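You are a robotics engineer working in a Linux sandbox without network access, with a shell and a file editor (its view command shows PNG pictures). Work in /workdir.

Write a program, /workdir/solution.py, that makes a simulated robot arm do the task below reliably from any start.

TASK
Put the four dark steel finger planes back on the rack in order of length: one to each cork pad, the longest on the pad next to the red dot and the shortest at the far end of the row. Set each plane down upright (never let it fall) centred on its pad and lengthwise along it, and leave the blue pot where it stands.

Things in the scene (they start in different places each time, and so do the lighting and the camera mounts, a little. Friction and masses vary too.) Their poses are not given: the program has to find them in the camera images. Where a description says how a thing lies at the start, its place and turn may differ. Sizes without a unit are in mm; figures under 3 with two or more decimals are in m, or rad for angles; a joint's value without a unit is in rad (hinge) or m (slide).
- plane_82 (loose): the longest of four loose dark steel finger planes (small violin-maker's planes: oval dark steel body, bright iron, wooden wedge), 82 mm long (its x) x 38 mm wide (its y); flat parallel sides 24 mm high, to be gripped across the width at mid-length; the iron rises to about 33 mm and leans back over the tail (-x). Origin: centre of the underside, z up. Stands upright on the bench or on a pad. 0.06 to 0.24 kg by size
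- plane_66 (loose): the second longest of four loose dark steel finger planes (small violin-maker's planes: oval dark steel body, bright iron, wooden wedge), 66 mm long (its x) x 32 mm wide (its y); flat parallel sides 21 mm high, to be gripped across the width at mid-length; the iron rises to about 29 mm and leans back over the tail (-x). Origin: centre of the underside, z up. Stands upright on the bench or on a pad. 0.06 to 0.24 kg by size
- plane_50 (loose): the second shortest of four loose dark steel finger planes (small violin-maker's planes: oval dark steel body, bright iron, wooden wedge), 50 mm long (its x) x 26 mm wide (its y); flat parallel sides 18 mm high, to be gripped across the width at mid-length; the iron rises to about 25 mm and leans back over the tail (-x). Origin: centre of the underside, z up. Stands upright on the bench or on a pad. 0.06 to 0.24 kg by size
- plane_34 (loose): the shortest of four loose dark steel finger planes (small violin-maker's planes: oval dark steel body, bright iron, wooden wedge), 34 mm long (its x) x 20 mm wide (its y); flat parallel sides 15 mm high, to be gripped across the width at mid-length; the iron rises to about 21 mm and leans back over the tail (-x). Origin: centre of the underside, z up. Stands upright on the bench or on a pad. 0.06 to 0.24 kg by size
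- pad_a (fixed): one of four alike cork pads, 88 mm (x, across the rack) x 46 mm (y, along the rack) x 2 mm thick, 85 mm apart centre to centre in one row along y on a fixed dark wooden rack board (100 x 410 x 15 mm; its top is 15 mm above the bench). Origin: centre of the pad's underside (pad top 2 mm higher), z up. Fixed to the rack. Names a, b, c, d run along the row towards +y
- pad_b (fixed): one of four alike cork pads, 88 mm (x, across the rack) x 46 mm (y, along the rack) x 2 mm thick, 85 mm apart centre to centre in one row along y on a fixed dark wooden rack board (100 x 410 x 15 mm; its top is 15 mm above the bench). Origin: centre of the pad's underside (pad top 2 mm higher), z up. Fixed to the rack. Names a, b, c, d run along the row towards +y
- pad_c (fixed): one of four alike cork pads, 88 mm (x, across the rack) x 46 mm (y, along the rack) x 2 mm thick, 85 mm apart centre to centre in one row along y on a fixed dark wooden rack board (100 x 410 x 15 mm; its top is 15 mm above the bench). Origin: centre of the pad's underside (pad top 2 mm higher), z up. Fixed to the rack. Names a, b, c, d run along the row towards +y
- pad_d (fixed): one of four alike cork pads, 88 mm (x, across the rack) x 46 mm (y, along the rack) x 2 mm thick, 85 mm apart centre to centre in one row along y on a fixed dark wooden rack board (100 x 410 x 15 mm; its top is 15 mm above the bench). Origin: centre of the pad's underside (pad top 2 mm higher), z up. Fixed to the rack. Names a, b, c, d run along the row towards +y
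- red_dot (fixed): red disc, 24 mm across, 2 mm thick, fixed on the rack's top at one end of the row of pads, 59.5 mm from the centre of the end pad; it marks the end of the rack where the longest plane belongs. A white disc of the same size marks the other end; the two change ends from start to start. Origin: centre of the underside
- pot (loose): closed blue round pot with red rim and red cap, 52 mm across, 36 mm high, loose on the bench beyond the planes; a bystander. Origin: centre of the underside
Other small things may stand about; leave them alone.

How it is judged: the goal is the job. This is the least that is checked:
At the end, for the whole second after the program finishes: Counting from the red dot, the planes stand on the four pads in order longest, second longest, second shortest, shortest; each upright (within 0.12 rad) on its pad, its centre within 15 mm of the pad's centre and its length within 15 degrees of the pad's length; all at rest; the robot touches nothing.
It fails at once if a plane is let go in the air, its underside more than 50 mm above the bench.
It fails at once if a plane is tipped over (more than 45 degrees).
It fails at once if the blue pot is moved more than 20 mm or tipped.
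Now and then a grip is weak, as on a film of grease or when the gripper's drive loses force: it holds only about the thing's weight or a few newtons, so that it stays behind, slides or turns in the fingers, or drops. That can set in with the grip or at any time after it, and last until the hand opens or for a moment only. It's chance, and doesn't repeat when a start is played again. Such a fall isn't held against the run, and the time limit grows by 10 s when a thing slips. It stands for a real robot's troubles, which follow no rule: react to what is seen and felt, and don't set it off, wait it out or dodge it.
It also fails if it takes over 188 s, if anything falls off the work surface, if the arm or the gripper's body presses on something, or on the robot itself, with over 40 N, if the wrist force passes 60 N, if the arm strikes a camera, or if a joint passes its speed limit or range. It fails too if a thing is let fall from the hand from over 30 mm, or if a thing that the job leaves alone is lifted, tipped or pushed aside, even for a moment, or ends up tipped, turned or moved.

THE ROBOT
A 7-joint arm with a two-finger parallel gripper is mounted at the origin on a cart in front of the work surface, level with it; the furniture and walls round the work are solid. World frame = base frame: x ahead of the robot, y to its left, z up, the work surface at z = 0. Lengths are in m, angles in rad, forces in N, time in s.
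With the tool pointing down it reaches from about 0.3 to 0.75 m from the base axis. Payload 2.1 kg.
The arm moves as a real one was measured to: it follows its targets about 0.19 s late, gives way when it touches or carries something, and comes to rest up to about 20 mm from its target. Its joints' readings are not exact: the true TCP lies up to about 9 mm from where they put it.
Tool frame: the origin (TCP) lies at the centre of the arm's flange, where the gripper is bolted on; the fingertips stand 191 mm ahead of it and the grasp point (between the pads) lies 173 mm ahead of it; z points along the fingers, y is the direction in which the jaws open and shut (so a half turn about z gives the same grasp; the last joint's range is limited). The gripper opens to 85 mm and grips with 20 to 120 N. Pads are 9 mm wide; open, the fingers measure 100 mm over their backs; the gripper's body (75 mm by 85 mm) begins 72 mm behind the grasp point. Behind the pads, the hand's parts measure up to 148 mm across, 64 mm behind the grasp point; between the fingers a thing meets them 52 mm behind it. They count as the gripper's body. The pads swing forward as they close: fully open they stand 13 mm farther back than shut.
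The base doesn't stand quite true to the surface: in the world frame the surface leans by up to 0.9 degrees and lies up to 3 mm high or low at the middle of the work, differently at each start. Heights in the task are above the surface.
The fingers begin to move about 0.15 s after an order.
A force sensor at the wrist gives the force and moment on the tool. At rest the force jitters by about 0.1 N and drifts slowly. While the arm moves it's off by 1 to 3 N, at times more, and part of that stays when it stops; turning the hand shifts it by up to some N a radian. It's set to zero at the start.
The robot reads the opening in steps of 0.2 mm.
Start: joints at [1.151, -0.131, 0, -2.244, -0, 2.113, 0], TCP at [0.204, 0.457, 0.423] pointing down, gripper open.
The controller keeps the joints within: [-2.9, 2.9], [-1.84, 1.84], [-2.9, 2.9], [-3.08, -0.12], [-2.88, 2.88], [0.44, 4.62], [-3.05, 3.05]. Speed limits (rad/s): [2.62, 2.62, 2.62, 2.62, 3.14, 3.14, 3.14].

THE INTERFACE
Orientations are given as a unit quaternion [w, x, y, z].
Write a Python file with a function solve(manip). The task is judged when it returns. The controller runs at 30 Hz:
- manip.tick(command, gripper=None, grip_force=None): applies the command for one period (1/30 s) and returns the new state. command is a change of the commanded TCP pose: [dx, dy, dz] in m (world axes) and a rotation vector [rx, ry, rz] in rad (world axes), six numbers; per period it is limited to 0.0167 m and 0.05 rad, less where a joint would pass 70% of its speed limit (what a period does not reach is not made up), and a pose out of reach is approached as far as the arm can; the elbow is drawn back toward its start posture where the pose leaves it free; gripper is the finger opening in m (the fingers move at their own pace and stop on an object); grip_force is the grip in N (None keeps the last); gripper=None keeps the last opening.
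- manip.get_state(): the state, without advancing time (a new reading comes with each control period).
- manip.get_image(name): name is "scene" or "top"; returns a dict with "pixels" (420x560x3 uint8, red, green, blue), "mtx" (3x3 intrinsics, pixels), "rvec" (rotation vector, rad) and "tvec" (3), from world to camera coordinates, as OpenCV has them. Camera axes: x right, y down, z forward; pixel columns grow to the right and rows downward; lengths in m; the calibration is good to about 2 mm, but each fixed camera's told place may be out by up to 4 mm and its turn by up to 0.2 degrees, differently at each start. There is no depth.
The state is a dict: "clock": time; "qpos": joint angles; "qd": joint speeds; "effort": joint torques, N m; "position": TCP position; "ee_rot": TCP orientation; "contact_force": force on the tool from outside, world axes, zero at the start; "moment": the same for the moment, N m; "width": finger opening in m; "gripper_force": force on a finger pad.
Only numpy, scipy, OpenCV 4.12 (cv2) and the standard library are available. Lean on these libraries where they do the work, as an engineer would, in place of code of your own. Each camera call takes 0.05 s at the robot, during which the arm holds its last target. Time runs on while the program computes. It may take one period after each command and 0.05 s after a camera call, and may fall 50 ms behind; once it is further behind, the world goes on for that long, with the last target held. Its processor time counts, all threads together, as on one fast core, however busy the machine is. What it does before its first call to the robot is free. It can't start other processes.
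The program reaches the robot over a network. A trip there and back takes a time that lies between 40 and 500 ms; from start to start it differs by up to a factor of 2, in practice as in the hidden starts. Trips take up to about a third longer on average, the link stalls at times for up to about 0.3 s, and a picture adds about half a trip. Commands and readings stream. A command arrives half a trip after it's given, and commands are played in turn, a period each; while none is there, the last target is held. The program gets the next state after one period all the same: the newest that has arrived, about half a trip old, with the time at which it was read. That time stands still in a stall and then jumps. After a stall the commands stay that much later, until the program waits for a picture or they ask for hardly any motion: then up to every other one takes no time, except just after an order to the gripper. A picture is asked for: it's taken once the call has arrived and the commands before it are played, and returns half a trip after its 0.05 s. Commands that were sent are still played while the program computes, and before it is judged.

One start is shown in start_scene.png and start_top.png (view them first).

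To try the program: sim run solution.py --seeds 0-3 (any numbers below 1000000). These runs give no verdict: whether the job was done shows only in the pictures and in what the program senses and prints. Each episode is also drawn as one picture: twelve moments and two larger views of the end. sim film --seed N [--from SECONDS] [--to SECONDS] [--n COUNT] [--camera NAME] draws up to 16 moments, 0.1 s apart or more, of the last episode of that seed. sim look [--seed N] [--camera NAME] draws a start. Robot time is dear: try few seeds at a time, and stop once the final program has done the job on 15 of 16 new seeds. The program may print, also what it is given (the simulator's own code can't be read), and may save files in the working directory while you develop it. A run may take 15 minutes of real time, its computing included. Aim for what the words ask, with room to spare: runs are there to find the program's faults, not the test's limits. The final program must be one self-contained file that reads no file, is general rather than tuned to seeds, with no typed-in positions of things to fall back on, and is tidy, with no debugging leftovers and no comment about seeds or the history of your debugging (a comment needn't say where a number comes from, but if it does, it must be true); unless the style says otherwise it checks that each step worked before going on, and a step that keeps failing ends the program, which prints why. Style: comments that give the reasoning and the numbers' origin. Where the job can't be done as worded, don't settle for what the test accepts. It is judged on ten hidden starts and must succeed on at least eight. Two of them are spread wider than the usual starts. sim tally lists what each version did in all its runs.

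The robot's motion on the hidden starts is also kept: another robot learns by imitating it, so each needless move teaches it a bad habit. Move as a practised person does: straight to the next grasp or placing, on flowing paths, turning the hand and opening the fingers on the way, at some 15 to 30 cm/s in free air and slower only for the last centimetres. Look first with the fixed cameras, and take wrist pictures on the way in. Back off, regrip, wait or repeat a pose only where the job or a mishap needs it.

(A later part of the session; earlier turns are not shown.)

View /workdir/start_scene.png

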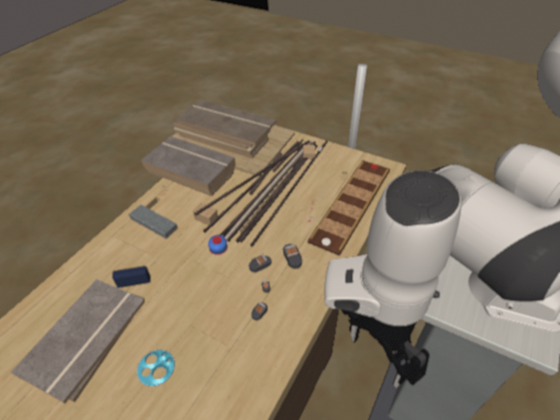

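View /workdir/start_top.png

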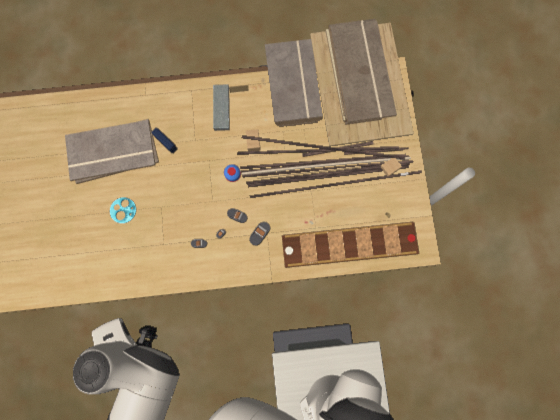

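```bash
cd /workdir; cat > solution.py <<'E'
"""Put four finger planes on the rack's cork pads in order of length.

The top camera finds rack and planes and sets the frame that everything is expressed in, with
the bench at z = 0. The arm's readings and that frame can differ by over 10 mm, more than the
small plane allows, so the difference is learnt during the job: from the fingers' silhouette in
the scene camera and from the heights at which the hand meets bench and pads (HandEye). The arm
is soft and has much joint friction, which is fed forward so that it arrives where it is sent
without waiting for slow feedback over the network (Arm).

Lengths are in m, angles in rad, forces in N. "Tip" is the point between the shut fingertips.
"""
from collections import deque

import cv2
import numpy as np
from scipy.optimize import least_squares
from scipy.spatial.distance import cdist
from scipy.spatial.transform import Rotation

cv2.setNumThreads(1)                     # all threads count as computing time


class Failure(Exception):
    """The job cannot go on; the message says why."""


class Mishap(Exception):
    """A step did not work, and is worth another try."""


# ------------------------------------------------------------------ geometry
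# From the task. A plane's size: length, width, height of the flat sides, height of the iron.
PLANE_SIZES = [(0.082, 0.038, 0.024, 0.033), (0.066, 0.032, 0.021, 0.029),
               (0.050, 0.026, 0.018, 0.025), (0.034, 0.020, 0.015, 0.021)]
PAD_TOP = 0.017                          # 15 mm of board and 2 mm of cork; the dots are as high
PAD_PITCH = 0.085
DOT_SPAN = 2 * 0.0595 + 3 * PAD_PITCH
DOT_RADIUS = 0.012
RACK_HALF_SIZE = (0.050, 0.205)
TOOL_LENGTH = 0.191                      # flange to tip
UP = np.array([0.0, 0.0, 1.0])
FLIP = np.diag([1.0, -1.0, -1.0])        # turns z up into z down, as the tool has it


def turn_z(yaw):
    c, s = np.cos(yaw), np.sin(yaw)
    return np.array([[c, -s, 0.0], [s, c, 0.0], [0.0, 0.0, 1.0]])


def fold(angle):
    """An angle modulo a half turn, in [-pi/2, pi/2): planes and jaws serve either way round."""
    return (angle + np.pi / 2) % np.pi - np.pi / 2


def level(vector):
    """Length of a vector's horizontal part."""
    return np.linalg.norm(np.asarray(vector)[..., :2], axis=-1)


def rectangle(half_x, half_y):
    return np.array([[half_x, half_y], [-half_x, half_y], [-half_x, -half_y], [half_x, -half_y]])


def stadium(length, width):
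    """Outline with parallel sides and round ends; a circle if length equals width."""
    a = np.linspace(-np.pi / 2, np.pi / 2, 9)
    end = np.c_[np.cos(a), np.sin(a)] * width / 2 + [(length - width) / 2, 0]
    return np.vstack([end, -end])


def at_height(outline, z):
    return np.c_[outline, np.full(len(outline), z)]


def prism(outline, low, high):
    return np.vstack([at_height(outline, low), at_height(outline, high)])


def moved(solids, position, rotation):
    """Solids are convex and given by their corners."""
    return [corners @ rotation.T + position for corners in solids]


def rim_points(outline, z):
    """Points along a closed outline, at most 5 mm apart."""
    return at_height(np.vstack([np.linspace(a, b, int(level(b - a) / 0.005) + 1, endpoint=False)
                                for a, b in zip(outline, np.roll(outline, 1, axis=0))]), z)


def swing(opening):
    """How far the fingertips stand back from the tip at an opening. They hang on parallel
    links; a length of 57.5 mm gives the 13 mm that the task states for the full opening."""
    return 0.0572 - np.sqrt(0.0575 ** 2 - (opening / 2 - 0.0057) ** 2)


def hand_solids(opening):
    """The fingers, and the linkage above them, relative to the tip with z up.
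    Rows are (y, z, half of the size in x) in mm. The pads' ends are as the task gives them;
    the rest is fitted to silhouettes in the scene camera."""
    a, back = opening * 500, swing(opening) * 1000
    fingers = [[(a, 0, 4.5), (a + 7.5, 0, 4.5), (a + 7.5, 52, 7.5), (a, 52, 7.5)],
               [(a + 7, 20, 9), (a + 12, 26, 9), (a + 12, 60, 9), (a + 7, 60, 9)]]
    linkage = [[(a + 10, 66, 12), (a + 30, 66, 12), (69, 128, 12), (57, 128, 12)],
               [(a + 1, 60, 12), (a + 14, 60, 12), (19, 117 - back, 12), (7, 117 - back, 12)],
               [(0, 109 - back, 18), (35, 109 - back, 18), (42, 170, 36), (0, 170, 36)]]
    return [[np.array([(s * x, side * y, z + back) for y, z, x in part for s in (1, -1)]) / 1000
             for part in group for side in (1, -1)] for group in (fingers, linkage)]


class Plane:
    """One finger plane: its shape, and where it is believed to stand."""

    def __init__(self, size):
        self.length, self.width, self.side, self.height = size
        self.name = f"plane_{self.length * 1000:.0f}"
        self.outline = stadium(self.length, self.width)
        # The round ends are lower than the flat sides: 0.6 of them, by a fit to pictures.
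        flats = rectangle((self.length - self.width) / 2, self.width / 2)
        self.body = [prism(self.outline, 0.0, 0.6 * self.side), prism(flats, 0.0, self.side)]
        # A box round iron and wedge, whichever way the tail points. The wedge has the bench's
        # colour, so the pixels of this box are left out of every fit.
        self.crown = prism(rectangle(0.13 * self.length + 0.006, 0.4 * self.width),
                           self.side, self.height)
        self.position, self.yaw = np.zeros(3), 0.0
        self.pad = None                  # where it belongs
        self.mishaps = 0

    def solids(self):
        """Body, then crown, where the plane stands."""
        return moved(self.body + [self.crown], self.position, turn_z(self.yaw))

    def rim(self):
        """The plane as an obstacle: points round its outline, at its full height."""
        return rim_points(self.outline, self.height) @ turn_z(self.yaw).T + self.position


# -------------------------------------------------------------------- vision
class Camera:
    """A fixed camera. Steel and gripper are grey and all the wood is orange, so the work is
    done on chroma (red minus blue), which shading and highlights hardly change."""

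    def __init__(self, shot, blur):
        self.matrix = np.asarray(shot["mtx"], float)
        self.rotation = Rotation.from_rotvec(np.ravel(shot["rvec"])).as_matrix()
        self.shift = np.ravel(shot["tvec"]).astype(float)
        self.blur = blur                 # of an edge, in pixels
        # Scale the colours so that the bench, which fills most of the arm's reach, has a chroma
        # of 1: the thresholds below then hold in any lighting.
        self.gain = 1.0
        self.load(shot)
        reach = self.rectify(self.chroma, np.arange(0.4, 0.75, 0.01), np.arange(-0.3, 0.6, 0.01), 0)
        self.gain = 1.0 / float(np.percentile(reach, 70))
        self.load(shot)
        self.steel = 0.0                 # the chroma of grey things
        self.empty = self.chroma.copy()  # becomes the view without planes and arm

    def load(self, shot):
        self.colour = shot["pixels"].astype(np.float32) * self.gain
        self.chroma = self.colour[..., 0] - self.colour[..., 2]

    def centre(self):
        return -self.rotation.T @ self.shift

    def project(self, points):
        p = (np.asarray(points) @ self.rotation.T + self.shift) @ self.matrix.T
        return p[..., :2] / p[..., 2:]

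    def lift(self, pixel, z):
        """The point at height z that is seen at a pixel."""
        ray = self.rotation.T @ np.linalg.solve(self.matrix, [*pixel, 1.0])
        return self.centre() + ray * (z - self.centre()[2]) / ray[2]

    def rectify(self, image, xs, ys, z):
        """The image resampled on a level grid at height z; rows follow x, columns y."""
        grid = np.stack([*np.meshgrid(xs, ys, indexing="ij"), np.full((len(xs), len(ys)), z)], -1)
        return cv2.remap(image, self.project(grid).astype(np.float32), None, cv2.INTER_LINEAR,
                         borderMode=cv2.BORDER_REPLICATE)

    def window(self, solids, margin):
        """Row and column slices of the image round solids."""
        pixels = self.project(np.vstack(solids))
        limit = np.array(self.chroma.shape[::-1])
        low = np.clip(pixels.min(0) - margin, 0, limit - 2).astype(int)
        high = np.clip(pixels.max(0) + margin + 1, low + 2, limit).astype(int)
        return np.s_[low[1]:high[1], low[0]:high[0]]

    def cover(self, solids, window):
        """How much of each pixel's colour comes from the solids, from 0 to 1."""
        fine, bits = 5, 4                # drawn 5 times enlarged, with 4 fractional bits
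        rows, cols = window
        size = (cols.stop - cols.start, rows.stop - rows.start)
        canvas = np.zeros((size[1] * fine, size[0] * fine), np.uint8)
        for corners in solids:
            p = (self.project(corners) - [cols.start, rows.start] + 0.5) * fine - 0.5
            hull = cv2.convexHull(np.round(p * 2 ** bits).astype(np.int32))
            cv2.fillConvexPoly(canvas, hull, 255, cv2.LINE_8, bits)
        share = cv2.resize(canvas, size, interpolation=cv2.INTER_AREA).astype(np.float32) / 255
        # Bright wood bleeds into a dark thing's edge; the power is fitted to pictures.
        return cv2.GaussianBlur(share, (7, 7), self.blur) ** 1.85

    def near(self, solids, window, pixels):
        """Mask of what lies within some pixels of solids."""
        outside = (self.cover(solids, window) < 0.25).astype(np.uint8)
        return cv2.distanceTransform(outside, cv2.DIST_L2, 3) <= pixels

    def discs(self, mask):
        """Centres of the blobs in a mask that have the size and shape of a dot on the rack."""
        count, _, stats, centroids = cv2.connectedComponentsWithStats(mask.astype(np.uint8))
        circle = at_height(stadium(2 * DOT_RADIUS, 2 * DOT_RADIUS), 0.0)
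        found = []
        for i in np.flatnonzero(stats[1:count, cv2.CC_STAT_AREA] >= 8) + 1:
            centre = self.lift(centroids[i], PAD_TOP - 0.001)
            rim = self.project(centre + circle).astype(np.float32)
            compact = np.all(stats[i, 2:4] < 1.3 * np.ptp(rim, axis=0) + 1)
            if compact and 0.5 < stats[i, cv2.CC_STAT_AREA] / (cv2.contourArea(rim) + 1) < 1.8:
                found.append(centre)
        return found

    def dots(self):
        """Candidates for the red dot and for the white dot. The thresholds lie about halfway
        between the scores measured on the board (0.2, -0.3) and on the dots (1.4, 0.8)."""
        red, green, blue = cv2.split(self.colour)
        return self.discs(red - 2 * green + blue > 0.7), self.discs(blue - 0.75 * red > 0.25)

    def measure_steel(self, plane):
        """The light's tint gives grey things a little chroma; read it off a plane."""
        body = plane.solids()[:1]
        window = self.window(body, 3)
        self.steel = float(np.percentile(self.chroma[window][self.cover(body, window) > 0.5], 30))

    def erase_planes(self, planes):
        """Take the planes out of the empty view by painting the wood round them inwards."""
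        for plane in planes:
            window = self.window(plane.solids(), 10)
            mask = self.near(plane.solids(), window, 3).astype(np.uint8)
            levels = np.clip(self.empty[window] * 100 + 50, 0, 255).astype(np.uint8)
            painted = (cv2.inpaint(levels, mask, 3, cv2.INPAINT_NS) - 50.0) / 100
            self.empty[window] = np.where(mask, painted, self.empty[window])

    def erase_arm(self, wrist, other):
        """Fill in what the arm hides from another camera's empty view. The bench is plain, so
        the views are matched at the height of the rack, where the pattern is."""
        _, labels = cv2.connectedComponents((self.chroma < 0.4).astype(np.uint8))
        around = labels[self.window([wrist], 8)]
        if around.any():
            arm = labels == np.bincount(around[around > 0]).argmax()
            arm = cv2.dilate(arm.astype(np.uint8), np.ones((7, 7), np.uint8))
            square = at_height(rectangle(0.1, 0.1) + 0.4, PAD_TOP)
            warp = cv2.getPerspectiveTransform(other.project(square).astype(np.float32),
                                               self.project(square).astype(np.float32))
            view = cv2.warpPerspective(other.empty, warp, self.empty.shape[::-1])
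            self.empty = np.where(arm, view, self.empty)

    def backdrop(self, window, planes):
        """The chroma expected with these planes standing about, and a mask of where it holds."""
        share = self.cover([s for p in planes for s in p.solids()[:-1]], window)
        known = self.cover([p.solids()[-1] for p in planes], window) < 0.1
        return self.empty[window] * (1 - share) + self.steel * share, known

    def fit(self, solids_at, spread, window, care, backdrop):
        """Least-squares fit of a grey silhouette in front of a backdrop, on the pixels in care.

        solids_at(x) gives the solids for parameters x, expected within about +-spread of zero.
        Returns x, its covariance, and the misfit: the squared residual as a share of that with
        nothing drawn."""
        seen, backdrop = self.chroma[window][care], backdrop[care]
        noise = 0.25                     # twice a good fit's residual, as neighbours err alike

        def residual(u):
            share = self.cover(solids_at(u * spread), window)[care]
            return np.r_[(backdrop + share * (self.steel - backdrop) - seen) / noise, u]

        def jacobian(u):
            # Steps of a fraction of a pixel: the drawing is too coarse for scipy's tiny ones.
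            steps = 0.15 * np.eye(len(u))
            return np.array([residual(u + s) - residual(u - s) for s in steps]).T / 0.3

        result = least_squares(residual, np.zeros(len(spread)), jacobian, loss="soft_l1",
                               max_nfev=6, xtol=0.02, ftol=0.005)
        covariance = np.linalg.inv(result.jac.T @ result.jac) * np.outer(spread, spread)
        misfit = (np.sum((result.fun * noise) ** 2) + 1e-3) / (np.sum((backdrop - seen) ** 2) + 1e-3)
        return result.x * spread, covariance, misfit

    def fit_plane(self, plane, others):
        """Refine a standing plane's pose. Returns position, yaw and misfit."""
        position, yaw = plane.position, plane.yaw
        for _ in range(2):               # the second pass has its masks in the right place
            *body, crown = moved(plane.body + [plane.crown], position, turn_z(yaw))
            window = self.window(body, 6)
            backdrop, known = self.backdrop(window, others)
            care = self.near(body, window, 3) & (self.cover([crown], window) < 0.1) & known
            x, _, misfit = self.fit(
                lambda x: moved(plane.body, position + [x[0], x[1], 0], turn_z(yaw + x[2])),
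                np.array([0.005, 0.005, 0.3]), window, care, backdrop)
            position, yaw = position + [x[0], x[1], 0], yaw + x[2]
        return position, yaw, misfit

    def fit_hand(self, tip, frame, opening, held, grip, standing):
        """Find the hand near where it is expected. frame is its rotation with z up; grip is the
        place of the held plane, if any, in that frame.

        Returns the tip's level shift, its covariance, the refined grip and the misfit."""
        fingers, linkage = hand_solids(opening)

        def parts(at, grip):
            """The solids that are fitted, those merely drawn, and those left out."""
            load = [s + grip for s in held.body + [held.crown]] if held else []
            return [moved(group, at, frame) for group in (fingers + load[:-1], linkage, load[-1:])]

        def mask(at, window):
            fitted, _, left_out = parts(at, grip)
            return self.near(fitted, window, 4) & (self.cover(left_out, window) < 0.1)

        # The fingers are only 3 pixels wide, so first try all whole-pixel shifts up to 8 (some
        # 20 mm). The squared residual of every shift is a sum of three correlations.
        fitted, drawn, _ = parts(tip, grip)
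        inner, window = self.window(fitted, 5), self.window(fitted, 13)
        backdrop, known = self.backdrop(window, standing)
        share, care = self.cover(fitted + drawn, inner), mask(tip, inner).astype(np.float32)
        change, contrast = (backdrop - self.chroma[window]) * known, (self.steel - backdrop) * known
        cost = sum(cv2.matchTemplate(image, care * share ** power, cv2.TM_CCORR)
                   for power, image in enumerate([change ** 2, 2 * change * contrast, contrast ** 2]))
        step = np.add(cv2.minMaxLoc(cost)[2], [window[1].start - inner[1].start,
                                               window[0].start - inner[0].start])
        rough = self.lift(self.project(tip) + step, tip[2])

        def slid(x):                     # a held plane may sit off along the jaws, or have sunk
            return grip + [x[2], 0, x[3]] if held else grip

        def solids_at(x):
            fitted, drawn, _ = parts(rough + [x[0], x[1], 0], slid(x))
            return fitted + drawn

        spread = np.array([0.005, 0.005, 0.003, 0.003] if held else [0.005, 0.005])
        x, covariance, misfit = self.fit(solids_at, spread, window, mask(rough, window) & known,
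                                         backdrop)
        return (rough - tip)[:2] + x[:2], covariance[:2, :2], slid(x), misfit

    def align(self, points, seen_at):
        """Correct this camera's pose so that what it sees at seen_at comes to lie at points.
        The spreads allow for the stated errors of two cameras (0.2 degrees, 4 mm each) and for
        the bench's lean."""
        pixels = self.project(seen_at)
        rotation, shift, pivot = self.rotation, self.shift, np.mean(points, axis=0)

        def apply(u):
            turn = Rotation.from_rotvec(u[:3] * 0.008).as_matrix()
            self.rotation = rotation @ turn
            self.shift = shift + rotation @ (pivot - turn @ pivot + u[3:] * 0.006)
            return np.r_[(self.project(points) - pixels).ravel() / 0.25, u]

        apply(least_squares(apply, np.zeros(6), loss="soft_l1", f_scale=2.0).x)


class Rack:
    """The rack: a red and a white dot the right distance apart, with dark board between."""

    def __init__(self, top):
        reds, whites = top.dots()
        pairs = [(abs(level(r - w) - DOT_SPAN), r, w) for r in reds for w in whites]
        pairs = [p for p in pairs if p[0] < 0.012 and self.board_between(top, p[1], p[2])]
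        if not pairs:
            raise Failure("the rack's red and white dots were not found")
        _, self.red, self.white = min(pairs, key=lambda p: p[0])
        centre = np.r_[(self.red + self.white)[:2] / 2, PAD_TOP]
        along = (self.white - self.red) / level(self.white - self.red)
        self.pads = [centre + along * PAD_PITCH * (i - 1.5) for i in range(4)]   # from the red dot
        self.yaw = fold(np.arctan2(along[1], along[0]) + np.pi / 2)              # a pad's length
        self.outline = rectangle(*RACK_HALF_SIZE) @ turn_z(self.yaw)[:2, :2].T + centre[:2]

    @staticmethod
    def board_between(top, red, white):
        """Whether the three gaps between the pads are darker than the pads themselves."""
        steps = np.arange(-1.5, 2, 0.5)[:, None] * PAD_PITCH / DOT_SPAN
        u, v = np.round(top.project((red + white) / 2 + (white - red) * steps)).astype(int).T
        return np.median(top.colour[v[1::2], u[1::2], 0]) < 0.8 * top.colour[v[::2], u[::2], 0].max()

    def depth(self, point):
        """How far inside the board's outline a point lies; negative outside."""
        return cv2.pointPolygonTest(self.outline.astype(np.float32), tuple(point[:2]), True)

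    def floor(self, point):
        """The height of what a thing with its centre there stands on."""
        return PAD_TOP if self.depth(point) > 0 else 0.0


CELL = 0.0025                            # grid over the arm's reach: a little under a top pixel
GRID_X, GRID_Y = np.arange(0.25, 0.82, CELL), np.arange(-0.45, 0.72, CELL)


def search_planes(top, rack, planes):
    """Give the planes, longest first, rough poses from the top view. The matched filter looks for
    a grey ring of the plane's outline, with wood outside it and the wedge inside."""
    grey = np.clip((0.5 - top.rectify(top.chroma, GRID_X, GRID_Y, 0.02)) / 0.3, 0, 1)
    for plane in planes:
        half = int((plane.length / 2 + 0.008) / CELL) + 1
        dx, dy = np.mgrid[-half:half + 1, -half:half + 1] * CELL
        peaks = []
        for yaw in np.arange(0, np.pi, np.pi / 12):
            along = np.abs(dx * np.cos(yaw) + dy * np.sin(yaw))
            across = np.abs(dy * np.cos(yaw) - dx * np.sin(yaw))
            edge = np.hypot(np.maximum(along - (plane.length - plane.width) / 2, 0),
                            across) - plane.width / 2
            crown = (along < plane.crown[0, 0]) & (across < plane.crown[0, 1])
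            wedge = (along < 0.12 * plane.length) & (across < 0.22 * plane.width)
            steel, outside = (edge < -0.001) & ~crown, (edge > 0.001) & (edge < 0.007)
            kernel = steel / steel.sum() - outside / outside.sum() - 0.6 * wedge / wedge.sum()
            _, peak, _, (column, row) = cv2.minMaxLoc(
                cv2.matchTemplate(grey, kernel.astype(np.float32), cv2.TM_CCORR))
            peaks.append((peak, GRID_X[row + half], GRID_Y[column + half], yaw))
        peak, x, y, plane.yaw = max(peaks)
        if peak < 0.35:                  # upright planes were measured to score 0.6 to 0.9
            raise Failure(f"{plane.name} is not to be seen standing upright")
        sight = top.project([x, y, 0.02])
        plane.position = top.lift(sight, rack.floor((x, y)) + 0.6 * plane.side)
        plane.position[2] = rack.floor((x, y))
        # Blank it out, so that a smaller plane is not found within a larger one.
        cells = (plane.rim()[:, 1::-1] - [GRID_Y[0], GRID_X[0]]) / CELL
        cv2.fillConvexPoly(grey, cv2.convexHull(np.round(cells).astype(np.int32)), 0)


def find_clutter(top, rack):
    """Edge points of whatever on the bench is not wood. One view gives no heights, so all of it
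    is taken to be 40 mm high, a little more than the pot."""
    mask = (top.rectify(top.empty, GRID_X, GRID_Y, 0.015) < 0.3).astype(np.uint8)
    mask = cv2.morphologyEx(mask, cv2.MORPH_OPEN, np.ones((2, 2), np.uint8))    # drop specks
    rows, columns = np.nonzero(mask - cv2.erode(mask, None))
    points = np.c_[GRID_X[rows], GRID_Y[columns]][::2]
    return at_height(points[[rack.depth(p) < -0.004 for p in points]].reshape(-1, 2), 0.040)


# ----------------------------------------------------------------------- arm
DT = 1 / 30
# Modified Denavit-Hartenberg parameters (a, d, alpha) of the Franka arm; they reproduce the
# flange pose that the robot reports.
LINKS = [(0, 0.333, 0), (0, 0, -np.pi / 2), (0, 0.316, np.pi / 2), (0.0825, 0, np.pi / 2),
         (-0.0825, 0.384, -np.pi / 2), (0, 0, np.pi / 2), (0.088, 0.107, np.pi / 2)]
# The arm acts as springs at the flange and in the joints, pulling against dry friction, with 2 N
# more on the flange than the controller allows for. These values match logged moves.
FLANGE_STIFFNESS = np.array([400.0, 400, 400, 15, 15, 15])
JOINT_STIFFNESS = np.array([40.0, 30, 50, 25, 35, 25, 10])
FRICTION = np.array([0.7, 1.2, 0.55, 1.15, 0.5, 0.73, 0.52])
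EXTRA_WEIGHT = 2.0
ELBOW_RETURN = 0.025                     # per period, as the controller draws joint 3 back
LEAD = 0.15                              # most of the arm's 0.19 s lag is commanded ahead

CRUISE, CLIMB, TURN_RATE = 0.28, 0.20, 1.1     # m/s across, m/s up and down, rad/s
CREEP = 0.03                             # m/s: a touch is heard of so late that this adds 10 N
GRIP_FORCE = 50.0                        # 20 times the heaviest plane's weight
TOUCH_FORCE = 3.0                        # creeping, the vertical force wanders by under 1 N
BUMP_FORCE = 10.0                        # at speed it is off by up to 3 N


def kinematics(q):
    """The flange's position and rotation, and its Jacobian."""
    pose, axes, origins = np.eye(4), [], []
    for (a, d, alpha), angle in zip(LINKS, q):
        c, s, ca, sa = np.cos(angle), np.sin(angle), np.cos(alpha), np.sin(alpha)
        pose = pose @ np.array([[c, -s, 0, a], [s * ca, c * ca, -sa, -d * sa],
                                [s * sa, c * sa, ca, d * ca], [0, 0, 0, 1]])
        axes.append(pose[:3, 2])
        origins.append(pose[:3, 3])
    linear = np.cross(axes, pose[:3, 3] - np.array(origins))
    return pose[:3, 3], pose[:3, :3], np.vstack([linear.T, np.transpose(axes)])


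def tip_kinematics(q):
    """The tip's position, and the Jacobian of that position."""
    flange, rotation, jacobian = kinematics(q)
    tool = TOOL_LENGTH * rotation[:, 2]
    return flange + tool, jacobian[:3] + np.cross(jacobian[3:].T, tool).T


def joints_toward(q, tip, yaw, elbow_return):
    """One Newton step toward a pose with the tool pointing down. Returns joints and Jacobian."""
    flange, rotation, jacobian = kinematics(q)
    error = np.r_[tip + TOOL_LENGTH * UP - flange,
                  Rotation.from_matrix(turn_z(yaw) @ FLIP @ rotation.T).as_rotvec()]
    pull = -elbow_return * q[2] * np.eye(7)[2]
    return q + pull + np.linalg.pinv(jacobian, 0.02) @ (error - jacobian @ pull), jacobian


def smoothstep(x):
    x = np.clip(x, 0, 1)
    return x * x * (3 - 2 * x)


def progress(cruise_time, ramp):
    """From 0 to 1, a value per period: speeding up, cruising and slowing down smoothly."""
    duration = cruise_time + ramp
    ramp = min(ramp, duration / 2)
    t = (np.arange(round(duration / DT)) + 0.5) * DT
    distance = np.cumsum(smoothstep(t / ramp) * smoothstep((t[-1] + DT / 2 - t) / ramp))
    return distance / distance[-1]


def plan_path(start, goal, turn, obstacles, radius, headroom, end_speed):
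    """An arch from start to goal for something of that radius: up, across and down overlap as far
    as the obstacles (points at their top height) allow. It ends moving down at end_speed.

    Returns the points, the share of the turn made at each, and the period at which the way
    across is a tenth done."""
    across = progress(max(level(goal - start) / CRUISE, abs(turn) / TURN_RATE),
                      np.interp(level(goal - start), [0.01, 0.15], [0.35, 0.6]))
    track = start[:2] + across[:, None] * (goal - start)[:2]
    ground = np.max((cdist(track, obstacles[:, :2]) < radius) * obstacles[:, 2], axis=1)
    # Within 3 mm of either end the move is as good as vertical, and may be among the obstacles.
    away = (level(track - start[:2]) > 0.003) & (level(track - goal[:2]) > 0.003)
    summit = max(start[2], goal[2] + 0.4 * end_speed, np.max(away * (ground + headroom)))
    needed = away * (ground + 0.6 * headroom) - ~away * 1.0
    up = progress((summit - start[2]) / CLIMB, 0.4) * (summit - start[2])
    down = progress((summit - goal[2]) / CLIMB, 0.5)
    creep = end_speed * DT * np.cumsum(smoothstep(np.linspace(0, 1, len(down))))
    down = down * (summit - goal[2] - creep[-1]) + creep

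    periods = np.arange(len(across))
    set_off = max(0, np.max(np.searchsorted(start[2] + up, needed) - periods))
    may_sink = np.searchsorted(down, summit - needed)
    sink = max(np.max(set_off + periods - may_sink), set_off + len(across) - len(down),
               len(up) - 4 if up[-1] > 0.001 else 0)

    def timed(values, begin):
        return np.interp(np.arange(sink + len(down)) - begin, np.arange(len(values)), values, left=0)

    share = timed(across, set_off)
    points = start + share[:, None] * (goal - start)
    points[:, 2] = start[2] + timed(up, 0) - timed(down, sink)
    return points, share, int(np.argmax(share > 0.1))


class Arm:
    """Leads the tip, pointing down, along a reference given in the frame of the arm's readings."""

    def __init__(self, manip):
        self.manip = manip
        self.delay = 0                   # periods from a command to the reading that shows it
        self.forces = deque([0.0], maxlen=30)
        self.read(manip.get_state())
        self.q = np.array(self.state["qpos"])
        self.reference, self.velocity = self.tip.copy(), np.zeros(3)
        self.yaw = np.arctan2(self.frame[1, 0], self.frame[0, 0])
        self.sliding = np.zeros(7)       # which way each joint last went, from -1 to 1
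        self.trim = np.zeros(3)          # feedback, on top of what is fed forward
        self.history = deque(maxlen=60)
        self.payload = 0.0
        self.least_width = 0.0           # below this opening the held plane is gone
        # The arm starts sagging about 2 mm under its target.
        self.sent_position = np.array(self.state["position"]) + 0.002 * UP
        self.sent_rotation = Rotation.from_matrix(turn_z(self.yaw) @ FLIP)

    def read(self, state):
        self.state = state
        self.tip, jacobian = tip_kinematics(state["qpos"])
        self.tip_velocity = jacobian @ state["qd"]
        self.frame = Rotation.from_quat(state["ee_rot"], scalar_first=True).as_matrix() @ FLIP
        self.width = state["width"]
        self.forces.append(state["contact_force"][2])

    def picture(self, name):
        shot = self.manip.get_image(name)
        self.read(self.manip.get_state())
        # Once a picture is back, the readings have caught up with all that was sent.
        self.history.extend(list(self.history)[-1:] * self.delay)
        return shot

    def joints_at(self, tip, yaw):
        """The joints with which the arm will stand at a pose."""
        q = self.q
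        for share in np.minimum(np.arange(1, 7) / 4, 1):
            q, _ = joints_toward(q, self.reference + share * (tip - self.reference),
                                 self.yaw + share * (yaw - self.yaw), 0.3)
        return q

    def update_trim(self):
        """Feedback on the axes along which the reference has been still since before the newest
        reading. The reading is compared with the trim that was in force then, not with the
        present one, so the network's delay does not make it overshoot."""
        recent = list(self.history)[-self.delay - 4:]
        if len(recent) < self.delay + 4:
            return
        moving = np.ptp([reference for reference, _ in recent], axis=0)
        still = np.array([level(moving) < 0.003] * 2 + [moving[2] < 0.002])
        still &= max(list(self.forces)[-3:]) < np.median(self.forces) + TOUCH_FORCE
        reference, trim = recent[4]
        wanted = np.clip(reference + trim - self.tip - LEAD * self.tip_velocity, -0.012, 0.012)
        self.trim = self.trim + np.where(still, 0.2 * (wanted - self.trim), 0)
        if level(self.velocity) > 0.1:   # what held in one place says little about the next
            self.trim *= 0.9

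    def step(self, tip=None, yaw=None, opening=None):
        """Move the reference to a pose, by default the same one, and run one period."""
        tip = self.reference if tip is None else np.array(tip)
        self.yaw = self.yaw if yaw is None else yaw
        self.velocity, self.reference = (tip - self.reference) / DT, tip
        q, jacobian = joints_toward(self.q, tip, self.yaw, ELBOW_RETURN)
        # A joint's friction swings round within 4 mrad of a reversal, but takes 5 periods at least.
        self.sliding = np.clip(self.sliding + np.clip((q - self.q) / 0.002, -0.4, 0.4), -1, 1)
        self.q = q
        self.update_trim()
        self.history.append((tip, self.trim.copy()))

        stiffness = jacobian.T @ (FLANGE_STIFFNESS[:, None] * jacobian) + np.diag(JOINT_STIFFNESS)
        torque = FRICTION * self.sliding + jacobian[2] * (EXTRA_WEIGHT + self.payload)
        stretch = jacobian @ np.linalg.solve(stiffness, torque)
        position = tip + TOOL_LENGTH * UP + LEAD * self.velocity + self.trim + stretch[:3]
        rotation = Rotation.from_rotvec(stretch[3:]) * Rotation.from_matrix(turn_z(self.yaw) @ FLIP)

        # Stay inside the controller's limits per period, as what it cuts off would be lost.
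        shift = position - self.sent_position
        shift *= 0.015 / max(np.linalg.norm(shift), 0.015)
        turn = (rotation * self.sent_rotation.inv()).as_rotvec()
        turn *= 0.045 / max(np.linalg.norm(turn), 0.045)
        self.sent_position = self.sent_position + shift
        self.sent_rotation = Rotation.from_rotvec(turn) * self.sent_rotation
        self.read(self.manip.tick(np.r_[shift, turn], gripper=opening,
                                  grip_force=None if opening is None else GRIP_FORCE))
        if self.width < self.least_width:
            self.least_width = 0.0
            self.brake()
            raise Mishap("it slipped out of the fingers")

    def brake(self):
        velocity = self.velocity
        for share in np.linspace(0.85, 0, 7):
            self.step(self.reference + velocity * share * DT)

    def wait(self, condition, seconds):
        """Hold still until a condition is met; returns whether it was."""
        for _ in range(self.delay + round(seconds / DT)):
            if condition():
                return True
            self.step()
        return condition()

    def follow(self, points, yaws, opening=None, open_at=0):
        for i, (point, yaw) in enumerate(zip(points, yaws)):
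            self.step(point, yaw, opening if i == open_at else None)
            # The first readings still show the press on what the hand has just left.
            if i > self.delay + 6 and self.forces[-1] > BUMP_FORCE:
                self.yield_to_contact()
                raise Mishap("the hand came down on something")

    def shift(self, goal, seconds):
        """A short straight move."""
        points = self.reference + progress(0, seconds)[:, None] * (goal - self.reference)
        self.follow(points, [self.yaw] * len(points))

    def lower(self, expected, lowest):
        """Creep down until something is touched or the tip rests at the height lowest; below the
        height expected, at half the speed. Returns whether something was touched."""
        resting = np.median(self.forces)
        patience = self.delay + 30       # periods at the bottom, for the readings and the trim
        while patience:
            if (min(list(self.forces)[-2:]) > resting + TOUCH_FORCE
                    and self.tip_velocity[2] > -CREEP / 3):
                self.yield_to_contact()
                return True
            left = self.reference[2] - lowest
            if left < 1e-6:
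                patience -= 1
                if self.tip[2] + LEAD * self.tip_velocity[2] < lowest + 0.002:
                    break
            speed = min(CREEP if self.reference[2] > expected else CREEP / 2, 0.008 + 6 * left)
            speed = min(speed, 0.008 - self.velocity[2])
            self.step(self.reference - UP * min(speed * DT, left))
        return False

    def yield_to_contact(self):
        """The reference has run on below the contact; put it back there, which ends the press."""
        self.reference = np.r_[self.reference[:2], self.tip[2]]
        self.velocity, self.trim[2] = np.zeros(3), 0.0
        self.q, _ = joints_toward(self.q, self.reference, self.yaw, 0.0)


class HandEye:
    """Kalman filter for the offset from the tip's reading to its place in the cameras' frame.

    The unknowns are an error in each joint's reading, and a shift and a turn between the base
    and that frame. Their spreads follow from the task's bounds: 9 mm at the flange, 4 mm and 0.2
    degrees at the camera, 3 mm and 0.9 degrees at the bench."""

    def __init__(self, middle):
        self.middle = middle
        self.mean = np.zeros(13)
        self.covariance = np.diag(np.r_[[0.004] * 7, 0.004, 0.004, 0.003, 0.008, 0.008, 0.003] ** 2)

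    def basis(self, q):
        tip, jacobian = tip_kinematics(q)
        return np.c_[jacobian, np.eye(3), np.cross(np.eye(3), tip - self.middle).T]

    def offset(self, q):
        return self.basis(q) @ self.mean

    def doubt(self, q):
        """Standard deviations of the offset: level, and vertical."""
        variance = np.diag(self.basis(q) @ self.covariance @ self.basis(q).T)
        return np.sqrt(variance[:2].sum()), np.sqrt(variance[2])

    def observe(self, q, rows, surprise, noise):
        """Take in that rows @ offset is larger by surprise than was thought. Returns False, and
        learns nothing, if that is over 4 standard deviations."""
        sensitivity = rows @ self.basis(q)
        weight = np.linalg.inv(sensitivity @ self.covariance @ sensitivity.T + noise)
        if surprise @ weight @ surprise > 4 ** 2:
            return False
        gain = self.covariance @ sensitivity.T @ weight
        self.mean = self.mean + gain @ surprise
        self.covariance = self.covariance - gain @ sensitivity @ self.covariance
        return True


# ----------------------------------------------------------------------- job
GRIP_HEIGHT = 0.004                      # tip above the sole: 11 mm of pad on the smallest plane
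HEADROOM = 0.018                         # over obstacles; small, so that a slip is a short fall
FINGER_THICKNESS = 0.010                 # 7.5 mm at the end, 12 mm from 26 mm up
SEATED = (0.007, np.radians(9))          # a plane farther off its pad than this is set again
LOOKOUT = np.array([0.24, 0.27, 0.11])   # with the tip here the arm hides no work from above
MAX_MISHAPS = 4                          # for one plane


class Job:
    def __init__(self, manip):
        self.arm = arm = Arm(manip)
        top_shot = arm.picture("top")
        clock = arm.state["clock"]
        scene_shot = arm.picture("scene")
        # A command takes about 0.85 of a picture's time to show in the readings (measured).
        arm.delay = int(np.clip(0.85 * (arm.state["clock"] - clock), 0.1, 0.7) / DT)

        self.top, self.scene = Camera(top_shot, blur=0.62), Camera(scene_shot, blur=1.1)
        self.rack = Rack(self.top)
        self.planes = [Plane(size) for size in PLANE_SIZES]
        for plane, pad in zip(self.planes, self.rack.pads):
            plane.pad = pad
        search_planes(self.top, self.rack, self.planes)
        self.top.measure_steel(self.planes[0])
        self.top.erase_planes(self.planes)
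        self.refine_planes()
        self.clutter = find_clutter(self.top, self.rack)
        self.prepare_scene_camera()
        self.source = np.mean([plane.position for plane in self.planes], axis=0)
        self.hand_eye = HandEye((self.source + np.mean(self.rack.pads, axis=0)) / 2)
        self.held, self.grip = None, None       # the plane in the hand, and its place there

    # ---- seeing
    def others(self, plane):
        return [p for p in self.planes if p is not plane]

    def refine_planes(self):
        for plane in self.planes:
            plane.position, plane.yaw, misfit = self.top.fit_plane(plane, self.others(plane))
            if misfit > 0.25:            # upright planes were measured to fit to 0.03
                raise Failure(f"{plane.name} does not look upright (misfit {misfit:.2f})")

    def prepare_scene_camera(self):
        """Bring the scene camera into the top camera's frame: roughly by the dots, then by the
        dots and those planes that the arm does not hide."""
        scene = self.scene

        def dot_pairs():
            return [(dot, seen) for dot, found in zip((self.rack.red, self.rack.white), scene.dots())
                    for seen in found if level(seen - dot) < 0.025]

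        if pairs := dot_pairs():
            scene.align(*map(np.array, zip(*pairs)))
        scene.measure_steel(self.planes[0])
        scene.erase_planes(self.planes)
        scene.erase_arm(self.arm.tip + TOOL_LENGTH * UP, self.top)
        pairs = dot_pairs()
        for plane in self.planes:
            position, yaw, misfit = scene.fit_plane(plane, self.others(plane))
            if misfit < 0.05 and abs(yaw - plane.yaw) < 0.15:
                pairs.append((plane.position, position))
                plane.yaw = (plane.yaw + yaw) / 2
        if not pairs:
            raise Failure("the scene camera sees neither the rack's dots nor a plane")
        scene.align(*map(np.array, zip(*pairs)))

    def tip(self):
        """Where the tip really is, by the newest reading."""
        return self.arm.tip + self.hand_eye.offset(self.arm.state["qpos"])

    def look_at_hand(self):
        """Find the hand in the scene camera and learn from it; returns whether it was seen as
        expected. An order just given to the fingers is too slow to show in the picture."""
        arm, opening = self.arm, self.arm.width
        self.scene.load(arm.picture("scene"))
        tip = self.tip()
        shift, covariance, grip, misfit = self.scene.fit_hand(
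            tip, arm.frame, opening, self.held, self.grip, self.others(self.held))
        # One view cannot tell a level shift from a change of height along the line of sight.
        ray = tip - self.scene.centre()
        rows = np.c_[np.eye(2), -ray[:2] / ray[2]]
        # The model is good to 1 mm, and the reading is up to 0.2 s younger than the picture.
        noise = covariance + np.eye(2) * (0.001 ** 2 + np.sum((0.2 * arm.tip_velocity) ** 2))
        seen = misfit < 0.2 and self.hand_eye.observe(arm.state["qpos"], rows, shift, noise)
        if seen:
            self.grip = grip
        return seen

    def learn_height(self, height):
        """The hand is touching, and its tip should then be at this height."""
        return self.hand_eye.observe(self.arm.state["qpos"], UP[None],
                                     np.array([height - self.tip()[2]]), np.eye(1) * 0.001 ** 2)

    def survey(self):
        """Draw the hand back from the work and find all the planes anew."""
        self.travel(LOOKOUT, self.arm.yaw)
        self.top.load(self.arm.picture("top"))
        search_planes(self.top, self.rack, self.planes)
        self.refine_planes()

    # ---- planning
    def obstacles(self, without):
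        return np.vstack([self.clutter, rim_points(self.rack.outline, PAD_TOP)]
                         + [plane.rim() for plane in self.others(without)])

    def errors(self, plane):
        return level(plane.position - plane.pad), abs(fold(plane.yaw - self.rack.yaw))

    def seated(self, plane):
        return np.all(np.less(self.errors(plane), SEATED))

    def finger_room(self, plane):
        """The gap to leave between each finger and the plane, and the least room that this
        leaves on either side of a finger. 14 mm is plenty; neighbours may allow less."""
        points = (self.obstacles(plane) - plane.position) @ turn_z(plane.yaw)
        points = np.abs(points[points[:, 2] > GRIP_HEIGHT])
        gaps = np.arange(0.004, 0.0141, 0.001)
        beside = points[:, 1] - (plane.width / 2 + gaps[:, None] + FINGER_THICKNESS)
        outer = np.hypot(np.maximum(points[:, 0] - 0.007, 0), np.maximum(beside, 0)).min(axis=1)
        room = np.minimum(gaps, outer)
        return gaps[room.argmax()], room.max()

    def pad_is_free(self, plane):
        """Whether there is space on its pad for the plane and the fingers beside it."""
        rims = np.vstack([other.rim() for other in self.others(plane)])
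        points = np.abs((rims - plane.pad) @ turn_z(self.rack.yaw))
        return not np.any((points[:, 0] < plane.length / 2 + 0.006)
                          & (points[:, 1] < plane.width / 2 + 0.022))

    def free_spot(self, plane):
        """The nearest clear piece of bench, to put a plane that is in another's way."""
        wood = self.top.rectify(self.top.empty, GRID_X, GRID_Y, 0.0) > 0.75
        space = cv2.distanceTransform(wood.astype(np.uint8), cv2.DIST_L2, 3) * CELL
        rows, columns = np.nonzero(space[::4, ::4] > plane.length / 2 + 0.01)
        spots = np.c_[GRID_X[4 * rows], GRID_Y[4 * columns]]
        spots = spots[(level(spots) > 0.4) & (level(spots) < 0.7) & (spots[:, 1] > plane.position[1])]
        spots = spots[cdist(spots, self.obstacles(plane)[:, :2]).min(axis=1) > 0.07]
        if not len(spots):
            raise Failure(f"there is no room to put {plane.name} out of the way")
        return np.r_[spots[level(spots - plane.position[:2]).argmin()], 0.0]

    def next_move(self, waiting):
        """Which plane to move, and where to. Far pads come first, so that nothing is carried over
        a plane already set down; but a plane that is hemmed in waits for its neighbour to go."""
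        ready = [plane for plane in waiting if self.pad_is_free(plane)]
        if not ready:
            plane = max(waiting, key=lambda p: self.rack.depth(p.position))
            return plane, self.free_spot(plane)
        enough = 0.006 + self.hand_eye.doubt(self.arm.q)[1]
        plane = max(ready, key=lambda p: (min(self.finger_room(p)[1], enough, 0.011),
                                          level(p.pad - self.source)))
        return plane, plane.pad

    # ---- moving
    def reading_for(self, tip, yaw):
        """What the arm must read for its tip to be at a place, and the doubts about that."""
        q = self.arm.joints_at(tip, yaw)
        return tip - self.hand_eye.offset(q), *self.hand_eye.doubt(q)

    def travel(self, tip, yaw, opening=None, end_speed=0.0, headroom=HEADROOM):
        """Arch over everything in the way, turning the hand and setting the fingers on the go."""
        arm = self.arm
        start_offset = self.hand_eye.offset(arm.q)
        goal_offset = tip - self.reading_for(tip, yaw)[0]
        obstacles = self.obstacles(self.held)
        if self.held:
            radius = max(self.held.length / 2, self.held.width / 2 + FINGER_THICKNESS)
            headroom -= self.grip[2]
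        else:
            radius = max(arm.width, opening or 0) / 2 + FINGER_THICKNESS
        points, share, under_way = plan_path(arm.reference + start_offset, tip, yaw - arm.yaw,
                                             obstacles, radius + 0.01, headroom, end_speed)
        points -= start_offset + np.linspace(0, 1, len(points))[:, None] * 0 \
            + share[:, None] * (goal_offset - start_offset)
        arm.follow(points, arm.yaw + share * (yaw - arm.yaw), opening, under_way)

    def pick(self, plane):
        arm = self.arm
        # Of the two ways round, take the one with the smaller turn from here and to the rack.
        middle = np.clip((arm.yaw + 2 * self.rack.yaw) / 3, 0.0, 0.5)
        yaw = middle + fold(plane.yaw - middle)
        opening = plane.width + 2 * self.finger_room(plane)[0]
        floor = plane.position[2]
        goal = plane.position + GRIP_HEIGHT * UP

        _, level_doubt, height_doubt = self.reading_for(goal, yaw)
        if level_doubt > 0.004:
            self.travel(plane.position + UP * (plane.height + 0.008 + 2 * height_doubt), yaw, opening)
            if not self.look_at_hand():
                print(f"{plane.name}: the fingers were not seen clearly on the way in")
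            _, _, height_doubt = self.reading_for(goal, yaw)
        self.travel(goal + UP * (0.004 + 2 * height_doubt), yaw, opening, CREEP)

        # While the bench's height is in doubt, feel for it: the flat sides are only 15 mm high.
        reading = self.reading_for(goal, yaw)[0]
        feel = GRIP_HEIGHT + swing(opening) + 4 * height_doubt if height_doubt > 0.003 else 0.0
        if arm.lower(reading[2] - feel / 2, reading[2] - feel):
            on_floor = self.learn_height(floor - swing(arm.width))
            ends = self.tip()[2] + swing(arm.width) - floor
            if not on_floor and ends > plane.side - 0.005:
                raise Mishap(f"a finger met something {ends * 1000:.0f} mm up")
            goal[2] = max(goal[2], floor + ends + 0.002)
            arm.shift(self.reading_for(goal, yaw)[0], 0.35)
        elif feel:
            raise Mishap("the fingers did not reach the bench")
        if not arm.wait(lambda: np.linalg.norm(arm.tip - arm.reference) < 0.004, 1.5):
            raise Mishap("the hand did not get to the grasp")

        # The picture costs no time while the fingers close, and shows where along the plane they are.
        arm.step(opening=0.0)
        self.look_at_hand()
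        arm.wait(lambda: arm.width < plane.width + 0.002 and arm.state["gripper_force"] > 15, 0.8)
        if abs(arm.width - plane.width) > 0.004:
            width = arm.width
            self.open_fingers(opening)
            raise Mishap(f"the fingers closed to {width * 1000:.0f} mm")
        self.held = plane
        self.grip = (plane.position - self.tip()) @ arm.frame * [1, 0, 1]   # the jaws centre it
        arm.least_width = 0.45 * plane.width                                # less than its iron
        # Masses run from 0.06 to 0.24 kg by size.
        arm.payload = 9.81 * np.interp(plane.length, [0.034, 0.082], [0.06, 0.24])

    def set_down(self, spot, headroom):
        """Carry the held plane to a spot and lower it until it stands."""
        arm, yaw = self.arm, self.rack.yaw

        def goal():
            return spot - turn_z(yaw) @ self.grip

        _, level_doubt, height_doubt = self.reading_for(goal(), yaw)
        above = UP * (0.005 + 2 * height_doubt + headroom - HEADROOM)
        if level_doubt > 0.003:
            self.travel(goal() + above, yaw, headroom=headroom)
            if not self.look_at_hand():
                print(f"{self.held.name}: not seen clearly over its place")
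            arm.shift(self.reading_for(goal() + above * 0.7, yaw)[0], 0.35)
        else:
            self.travel(goal() + above, yaw, end_speed=CREEP, headroom=headroom)

        for _ in range(3):
            reading, _, height_doubt = self.reading_for(goal(), yaw)
            if not arm.lower(reading[2] - 0.002, reading[2] - 0.012 - 4 * height_doubt):
                raise Mishap("it met nothing where it should stand")
            if not self.learn_height(goal()[2]):     # then it has slid or turned in the fingers
                self.grip[2] = spot[2] - self.tip()[2]
            error = goal() - self.tip()
            if level(error) < 0.004:
                break
            arm.shift(arm.reference + 0.004 * UP, 0.25)
            arm.shift(arm.reference + error * [1, 1, 0], 0.35)
        else:
            arm.lower(arm.reference[2], arm.reference[2] - 0.02)

    def release(self):
        """Let go of a plane that stands, and see where it has come to be."""
        arm, plane = self.arm, self.held
        opening = plane.width + 0.018
        arm.least_width, arm.payload = 0.0, 0.0
        arm.step(opening=opening)
        seen = self.look_at_hand()
        plane.position = self.tip() + arm.frame @ self.grip
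        plane.position[2], plane.yaw = self.rack.floor(plane.position), arm.yaw
        self.held = None
        self.open_fingers(opening)
        return seen

    def open_fingers(self, opening):
        self.arm.step(opening=opening)
        if not self.arm.wait(lambda: self.arm.width > opening - 0.008, 1.5):
            raise Failure("the fingers do not open")

    def count(self, plane, mishap):
        plane.mishaps += 1
        print(f"{plane.name}: {mishap}")
        if plane.mishaps > MAX_MISHAPS:
            raise Failure(f"{plane.name} went wrong {plane.mishaps} times, last because {mishap}")

    def move(self, plane, spot):
        """Pick a plane and set it down. While it is in the hand, the only way on is to set it
        down after all, so a bump means another try from higher up."""
        self.pick(plane)
        headroom = HEADROOM
        while True:
            try:
                self.set_down(spot, headroom)
                break
            except Mishap as mishap:
                if not self.arm.least_width:
                    raise
                self.count(plane, mishap)
                headroom += 0.015
                self.arm.shift(self.arm.reference + 0.02 * UP, 0.5)
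        if not self.release():
            print(f"{plane.name}: not seen clearly as it was let go")

    def find_again(self, plane):
        """After a mishap. A plane that stayed behind is often in the scene camera's view from
        where the hand is; otherwise the hand has to make way for the top camera."""
        self.held, self.arm.payload = None, 0.0
        self.scene.load(self.arm.picture("scene"))
        position, yaw, misfit = self.scene.fit_plane(plane, self.others(plane))
        if misfit < 0.05:
            plane.position, plane.yaw = position, yaw
        else:
            self.survey()

    def run(self):
        while True:
            while waiting := [plane for plane in self.planes if not self.seated(plane)]:
                plane, spot = self.next_move(waiting)
                try:
                    self.move(plane, spot)
                    if spot is plane.pad and not self.seated(plane):
                        self.count(plane, "it stands off its pad's centre")
                except Mishap as mishap:
                    self.count(plane, mishap)
                    self.find_again(plane)
            self.survey()
            astray = [plane for plane in self.planes if not self.seated(plane)]
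            if not astray:
                return
            for plane in astray:
                self.count(plane, "it is not seen square on its pad")


def solve(manip):
    try:
        job = Job(manip)
        job.run()
    except (Failure, Mishap) as reason:
        print(f"Stopped: {reason}")
        return
    for plane in job.planes:
        distance, angle = job.errors(plane)
        print(f"{plane.name} is on its pad, off by {distance * 1000:.1f} mm "
              f"and {np.degrees(angle):.1f} degrees")
E
python3 - <<'E'
s=open('/workdir/solution.py').read()
s=s.replace("""        points -= start_offset + np.linspace(0, 1, len(points))[:, None] * 0 \\
            + share[:, None] * (goal_offset - start_offset)
""","""        points -= start_offset + share[:, None] * (goal_offset - start_offset)
""")
open('/workdir/solution.py','w').write(s)
E
cat > dev.py <<'E'
import pickle,time,hashlib,numpy as np,types,traceback
S=types.ModuleType('S');exec(compile(open('/workdir/solution.py').read(),'solution.py','exec'),S.__dict__)
np.set_printoptions(precision=1,suppress=True,linewidth=200)
L=dict(log=[],pics=[],hand=[],ev=[]);G={}
def wrap(cls,name,post):
    f=getattr(cls,name)
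    def g(self,*a,**k):
        t=time.process_time();r=f(self,*a,**k);post(self,a,r,time.process_time()-t);return r
    setattr(cls,name,g)
def now(): return f"{G['arm'].state['clock']:5.1f}"
def ev(n):
    def p(self,a,r,t):
        L['ev'].append((n,len(L['log'])));A=G['arm']
        if n in('lower','pick','release'):print(now(),n,r,'track',(A.tip-A.reference)*1e3,'trim',A.trim*1e3,'w %.1f F %.1f'%(A.width*1e3,A.forces[-1]),(self.grip*1e3 if n!='lower' else ''),self.held.name if n=='pick' else '')
    return p
wrap(S.Arm,'__init__',lambda s,a,r,t:G.update(arm=s))
wrap(S.Job,'__init__',lambda s,a,r,t:(G.update(job=s),print(now(),'init cpu %.2f'%t,'delay',s.arm.delay,'room',np.array([s.finger_room(p)[1] for p in s.planes])*1e3)))
wrap(S.Arm,'read',lambda s,a,r,t:hasattr(s,'sent_rotation') and L['log'].append(dict(s=s.state,ref=s.reference.copy(),yaw=s.yaw,tip=s.tip.copy(),trim=s.trim.copy(),sl=s.sliding.copy(),cmd=s.sent_position.copy(),rot=s.sent_rotation.as_matrix(),q=s.q.copy(),pay=s.payload)))
wrap(S.Arm,'picture',lambda s,a,r,t:L['pics'].append((a[0],r,len(L['log']))))
def fh(s,a,r,t):
    print(now(),'  hand shift',r[0]*1e3,'sd',np.sqrt(np.diag(r[1]))*1e3,'misfit %.3f cpu %.3f'%(r[3],t),'v',G['arm'].tip_velocity*1e3)
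    L['hand'].append(dict(cam=(s.matrix,s.rotation,s.shift,s.steel,s.gain,s.empty,s.chroma,s.colour),tip=a[0],frame=a[1],w=a[2],held=a[3] and a[3].length,grip=r[2] if a[3] else None,st=[(p.length,p.position.copy(),p.yaw) for p in a[5]],shift=r[0],q=G['arm'].state['qpos']))
wrap(S.Camera,'fit_hand',fh)
wrap(S.HandEye,'observe',lambda s,a,r,t:print(now(),'    obs',a[2]*1e3,r,'off',s.offset(a[0])*1e3,'doubt',np.array(s.doubt(a[0]))*1e3))
wrap(S.Arm,'lower',ev('lower'))
for n in('pick','release','travel'):wrap(S.Job,n,ev(n))
wrap(S.Job,'survey',lambda s,a,r,t:print(now(),'survey',[(np.r_[((p.position-p.pad)@S.turn_z(s.rack.yaw))[:2]*1e3,np.degrees(S.fold(p.yaw-s.rack.yaw))]) for p in s.planes]))
def solve(m):
    try:S.solve(m)
    except Exception:traceback.print_exc();print(traceback.format_exc())
    k=hashlib.md5(np.asarray(L['pics'][0][1]['tvec']).tobytes()).hexdigest()[:6];print('log',k)
    pickle.dump(L,open(f'/workdir/data/run_{k}.pkl','wb'))
E
cat > fake.py <<'E'
# offline smoke test: ideal arm, frozen pictures
import pickle,glob,sys,numpy as np,solution as S
from scipy.spatial.transform import Rotation as Ro
class M:
    def __init__(s,d):s.d=d;s.s=dict(d['s']);s.q=s.s['qpos'].copy();s.t=0;s.tr=[]
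    def get_state(s):return dict(s.s,clock=s.t)
    def get_image(s,n):s.t+=.4;return s.d[n]
for f in sorted(glob.glob('data/cap*')):
    m=M(pickle.load(open(f,'rb')));j=S.Job(m)
    p,spot=j.next_move(j.planes)
    print(f,len(j.clutter),[round(j.finger_room(p)[1]*1e3) for p in j.planes],p.name,np.round(p.position,3),np.round(spot,3),np.round(j.free_spot(p),2))
pts,sh,u=S.plan_path(p.position+[0,0,.004],spot+[0,0,.014],1,j.obstacles(p),.05,.022,.03)
print(np.round(np.c_[pts*1e3,sh*100][::3]),u)
E
python3 fake.py
```

```text
data/cap_1641ff.pkl 1451 [14, 14, 14, 14] plane_82 [0.524 0.34  0.   ] [ 0.448 -0.182  0.017] [0.52 0.34 0.  ]
data/cap_1766ad.pkl 1536 [14, 14, 14, 14] plane_34 [0.413 0.369 0.   ] [ 0.446 -0.126  0.017] [0.41 0.37 0.  ]
data/cap_370c70.pkl 1065 [14, 14, 14, 14] plane_82 [0.46  0.335 0.   ] [ 0.453 -0.23   0.017] [0.46 0.34 0.  ]
data/cap_397212.pkl 1135 [11, 14, 14, 14] plane_34 [0.61  0.369 0.   ] [ 0.468 -0.18   0.017] [0.54 0.44 0.  ]
data/cap_4c5515.pkl 1454 [14, 14, 14, 14] plane_82 [0.515 0.483 0.   ] [ 0.457 -0.23   0.017] [0.49 0.49 0.  ]
data/cap_5bf9f3.pkl 1482 [14, 12, 14, 14] plane_82 [0.474 0.308 0.   ] [ 0.454 -0.264  0.017] [0.47 0.32 0.  ]
data/cap_6376fc.pkl 1508 [14, 14, 14, 14] plane_34 [0.535 0.294 0.   ] [ 0.473 -0.241  0.017] [0.56 0.3  0.  ]
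data/cap_7e1f0c.pkl 1532 [14, 14, 14, 14] plane_34 [0.471 0.414 0.   ] [ 0.48  -0.186  0.017] [0.47 0.42 0.  ]
data/cap_7e69ce.pkl 1316 [14, 14, 14, 14] plane_82 [0.479 0.476 0.   ] [ 0.428 -0.165  0.017] [0.48 0.48 0.  ]
data/cap_a0a7d5.pkl 1207 [14, 14, 14, 14] plane_34 [0.559 0.266 0.   ] [ 0.456 -0.128  0.017] [0.59 0.36 0.  ]
data/cap_ab38de.pkl 943 [14, 14, 14, 14] plane_34 [0.476 0.413 0.   ] [ 0.451 -0.11   0.017] [0.46 0.42 0.  ]
data/cap_b015c7.pkl 1452 [14, 14, 14, 12] plane_34 [0.409 0.156 0.   ] [ 0.459 -0.21   0.017] [0.39 0.18 0.  ]
data/cap_b0f5c0.pkl 790 [14, 14, 14, 14] plane_82 [0.476 0.479 0.   ] [ 0.482 -0.187  0.017] [0.48 0.49 0.  ]
data/cap_bb28bf.pkl 1461 [14, 14, 14, 14] plane_34 [0.562 0.227 0.   ] [ 0.502 -0.165  0.017] [0.56 0.24 0.  ]
[[ 562.  227.    4.    0.]
 [ 562.  226.    7.    0.]
 [ 562.  223.   15.    1.]
 [ 560.  215.   28.    3.]
 [ 558.  200.   38.    7.]
 [ 555.  178.   43.   12.]
 [ 551.  152.   43.   19.]
 [ 546.  124.   43.   26.]
 [ 542.   96.   43.   33.]
 [ 538.   68.   43.   40.]
 [ 533.   40.   43.   48.]
 [ 529.   12.   43.   55.]
 [ 525.  -16.   43.   62.]
 [ 521.  -44.   43.   69.]
 [ 516.  -72.   43.   76.]
 [ 512. -100.   43.   83.]
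 [ 508. -125.   43.   90.]
 [ 505. -144.   41.   95.]
 [ 503. -157.   38.   98.]
 [ 502. -163.   35.  100.]
 [ 502. -165.   32.  100.]] 14
```

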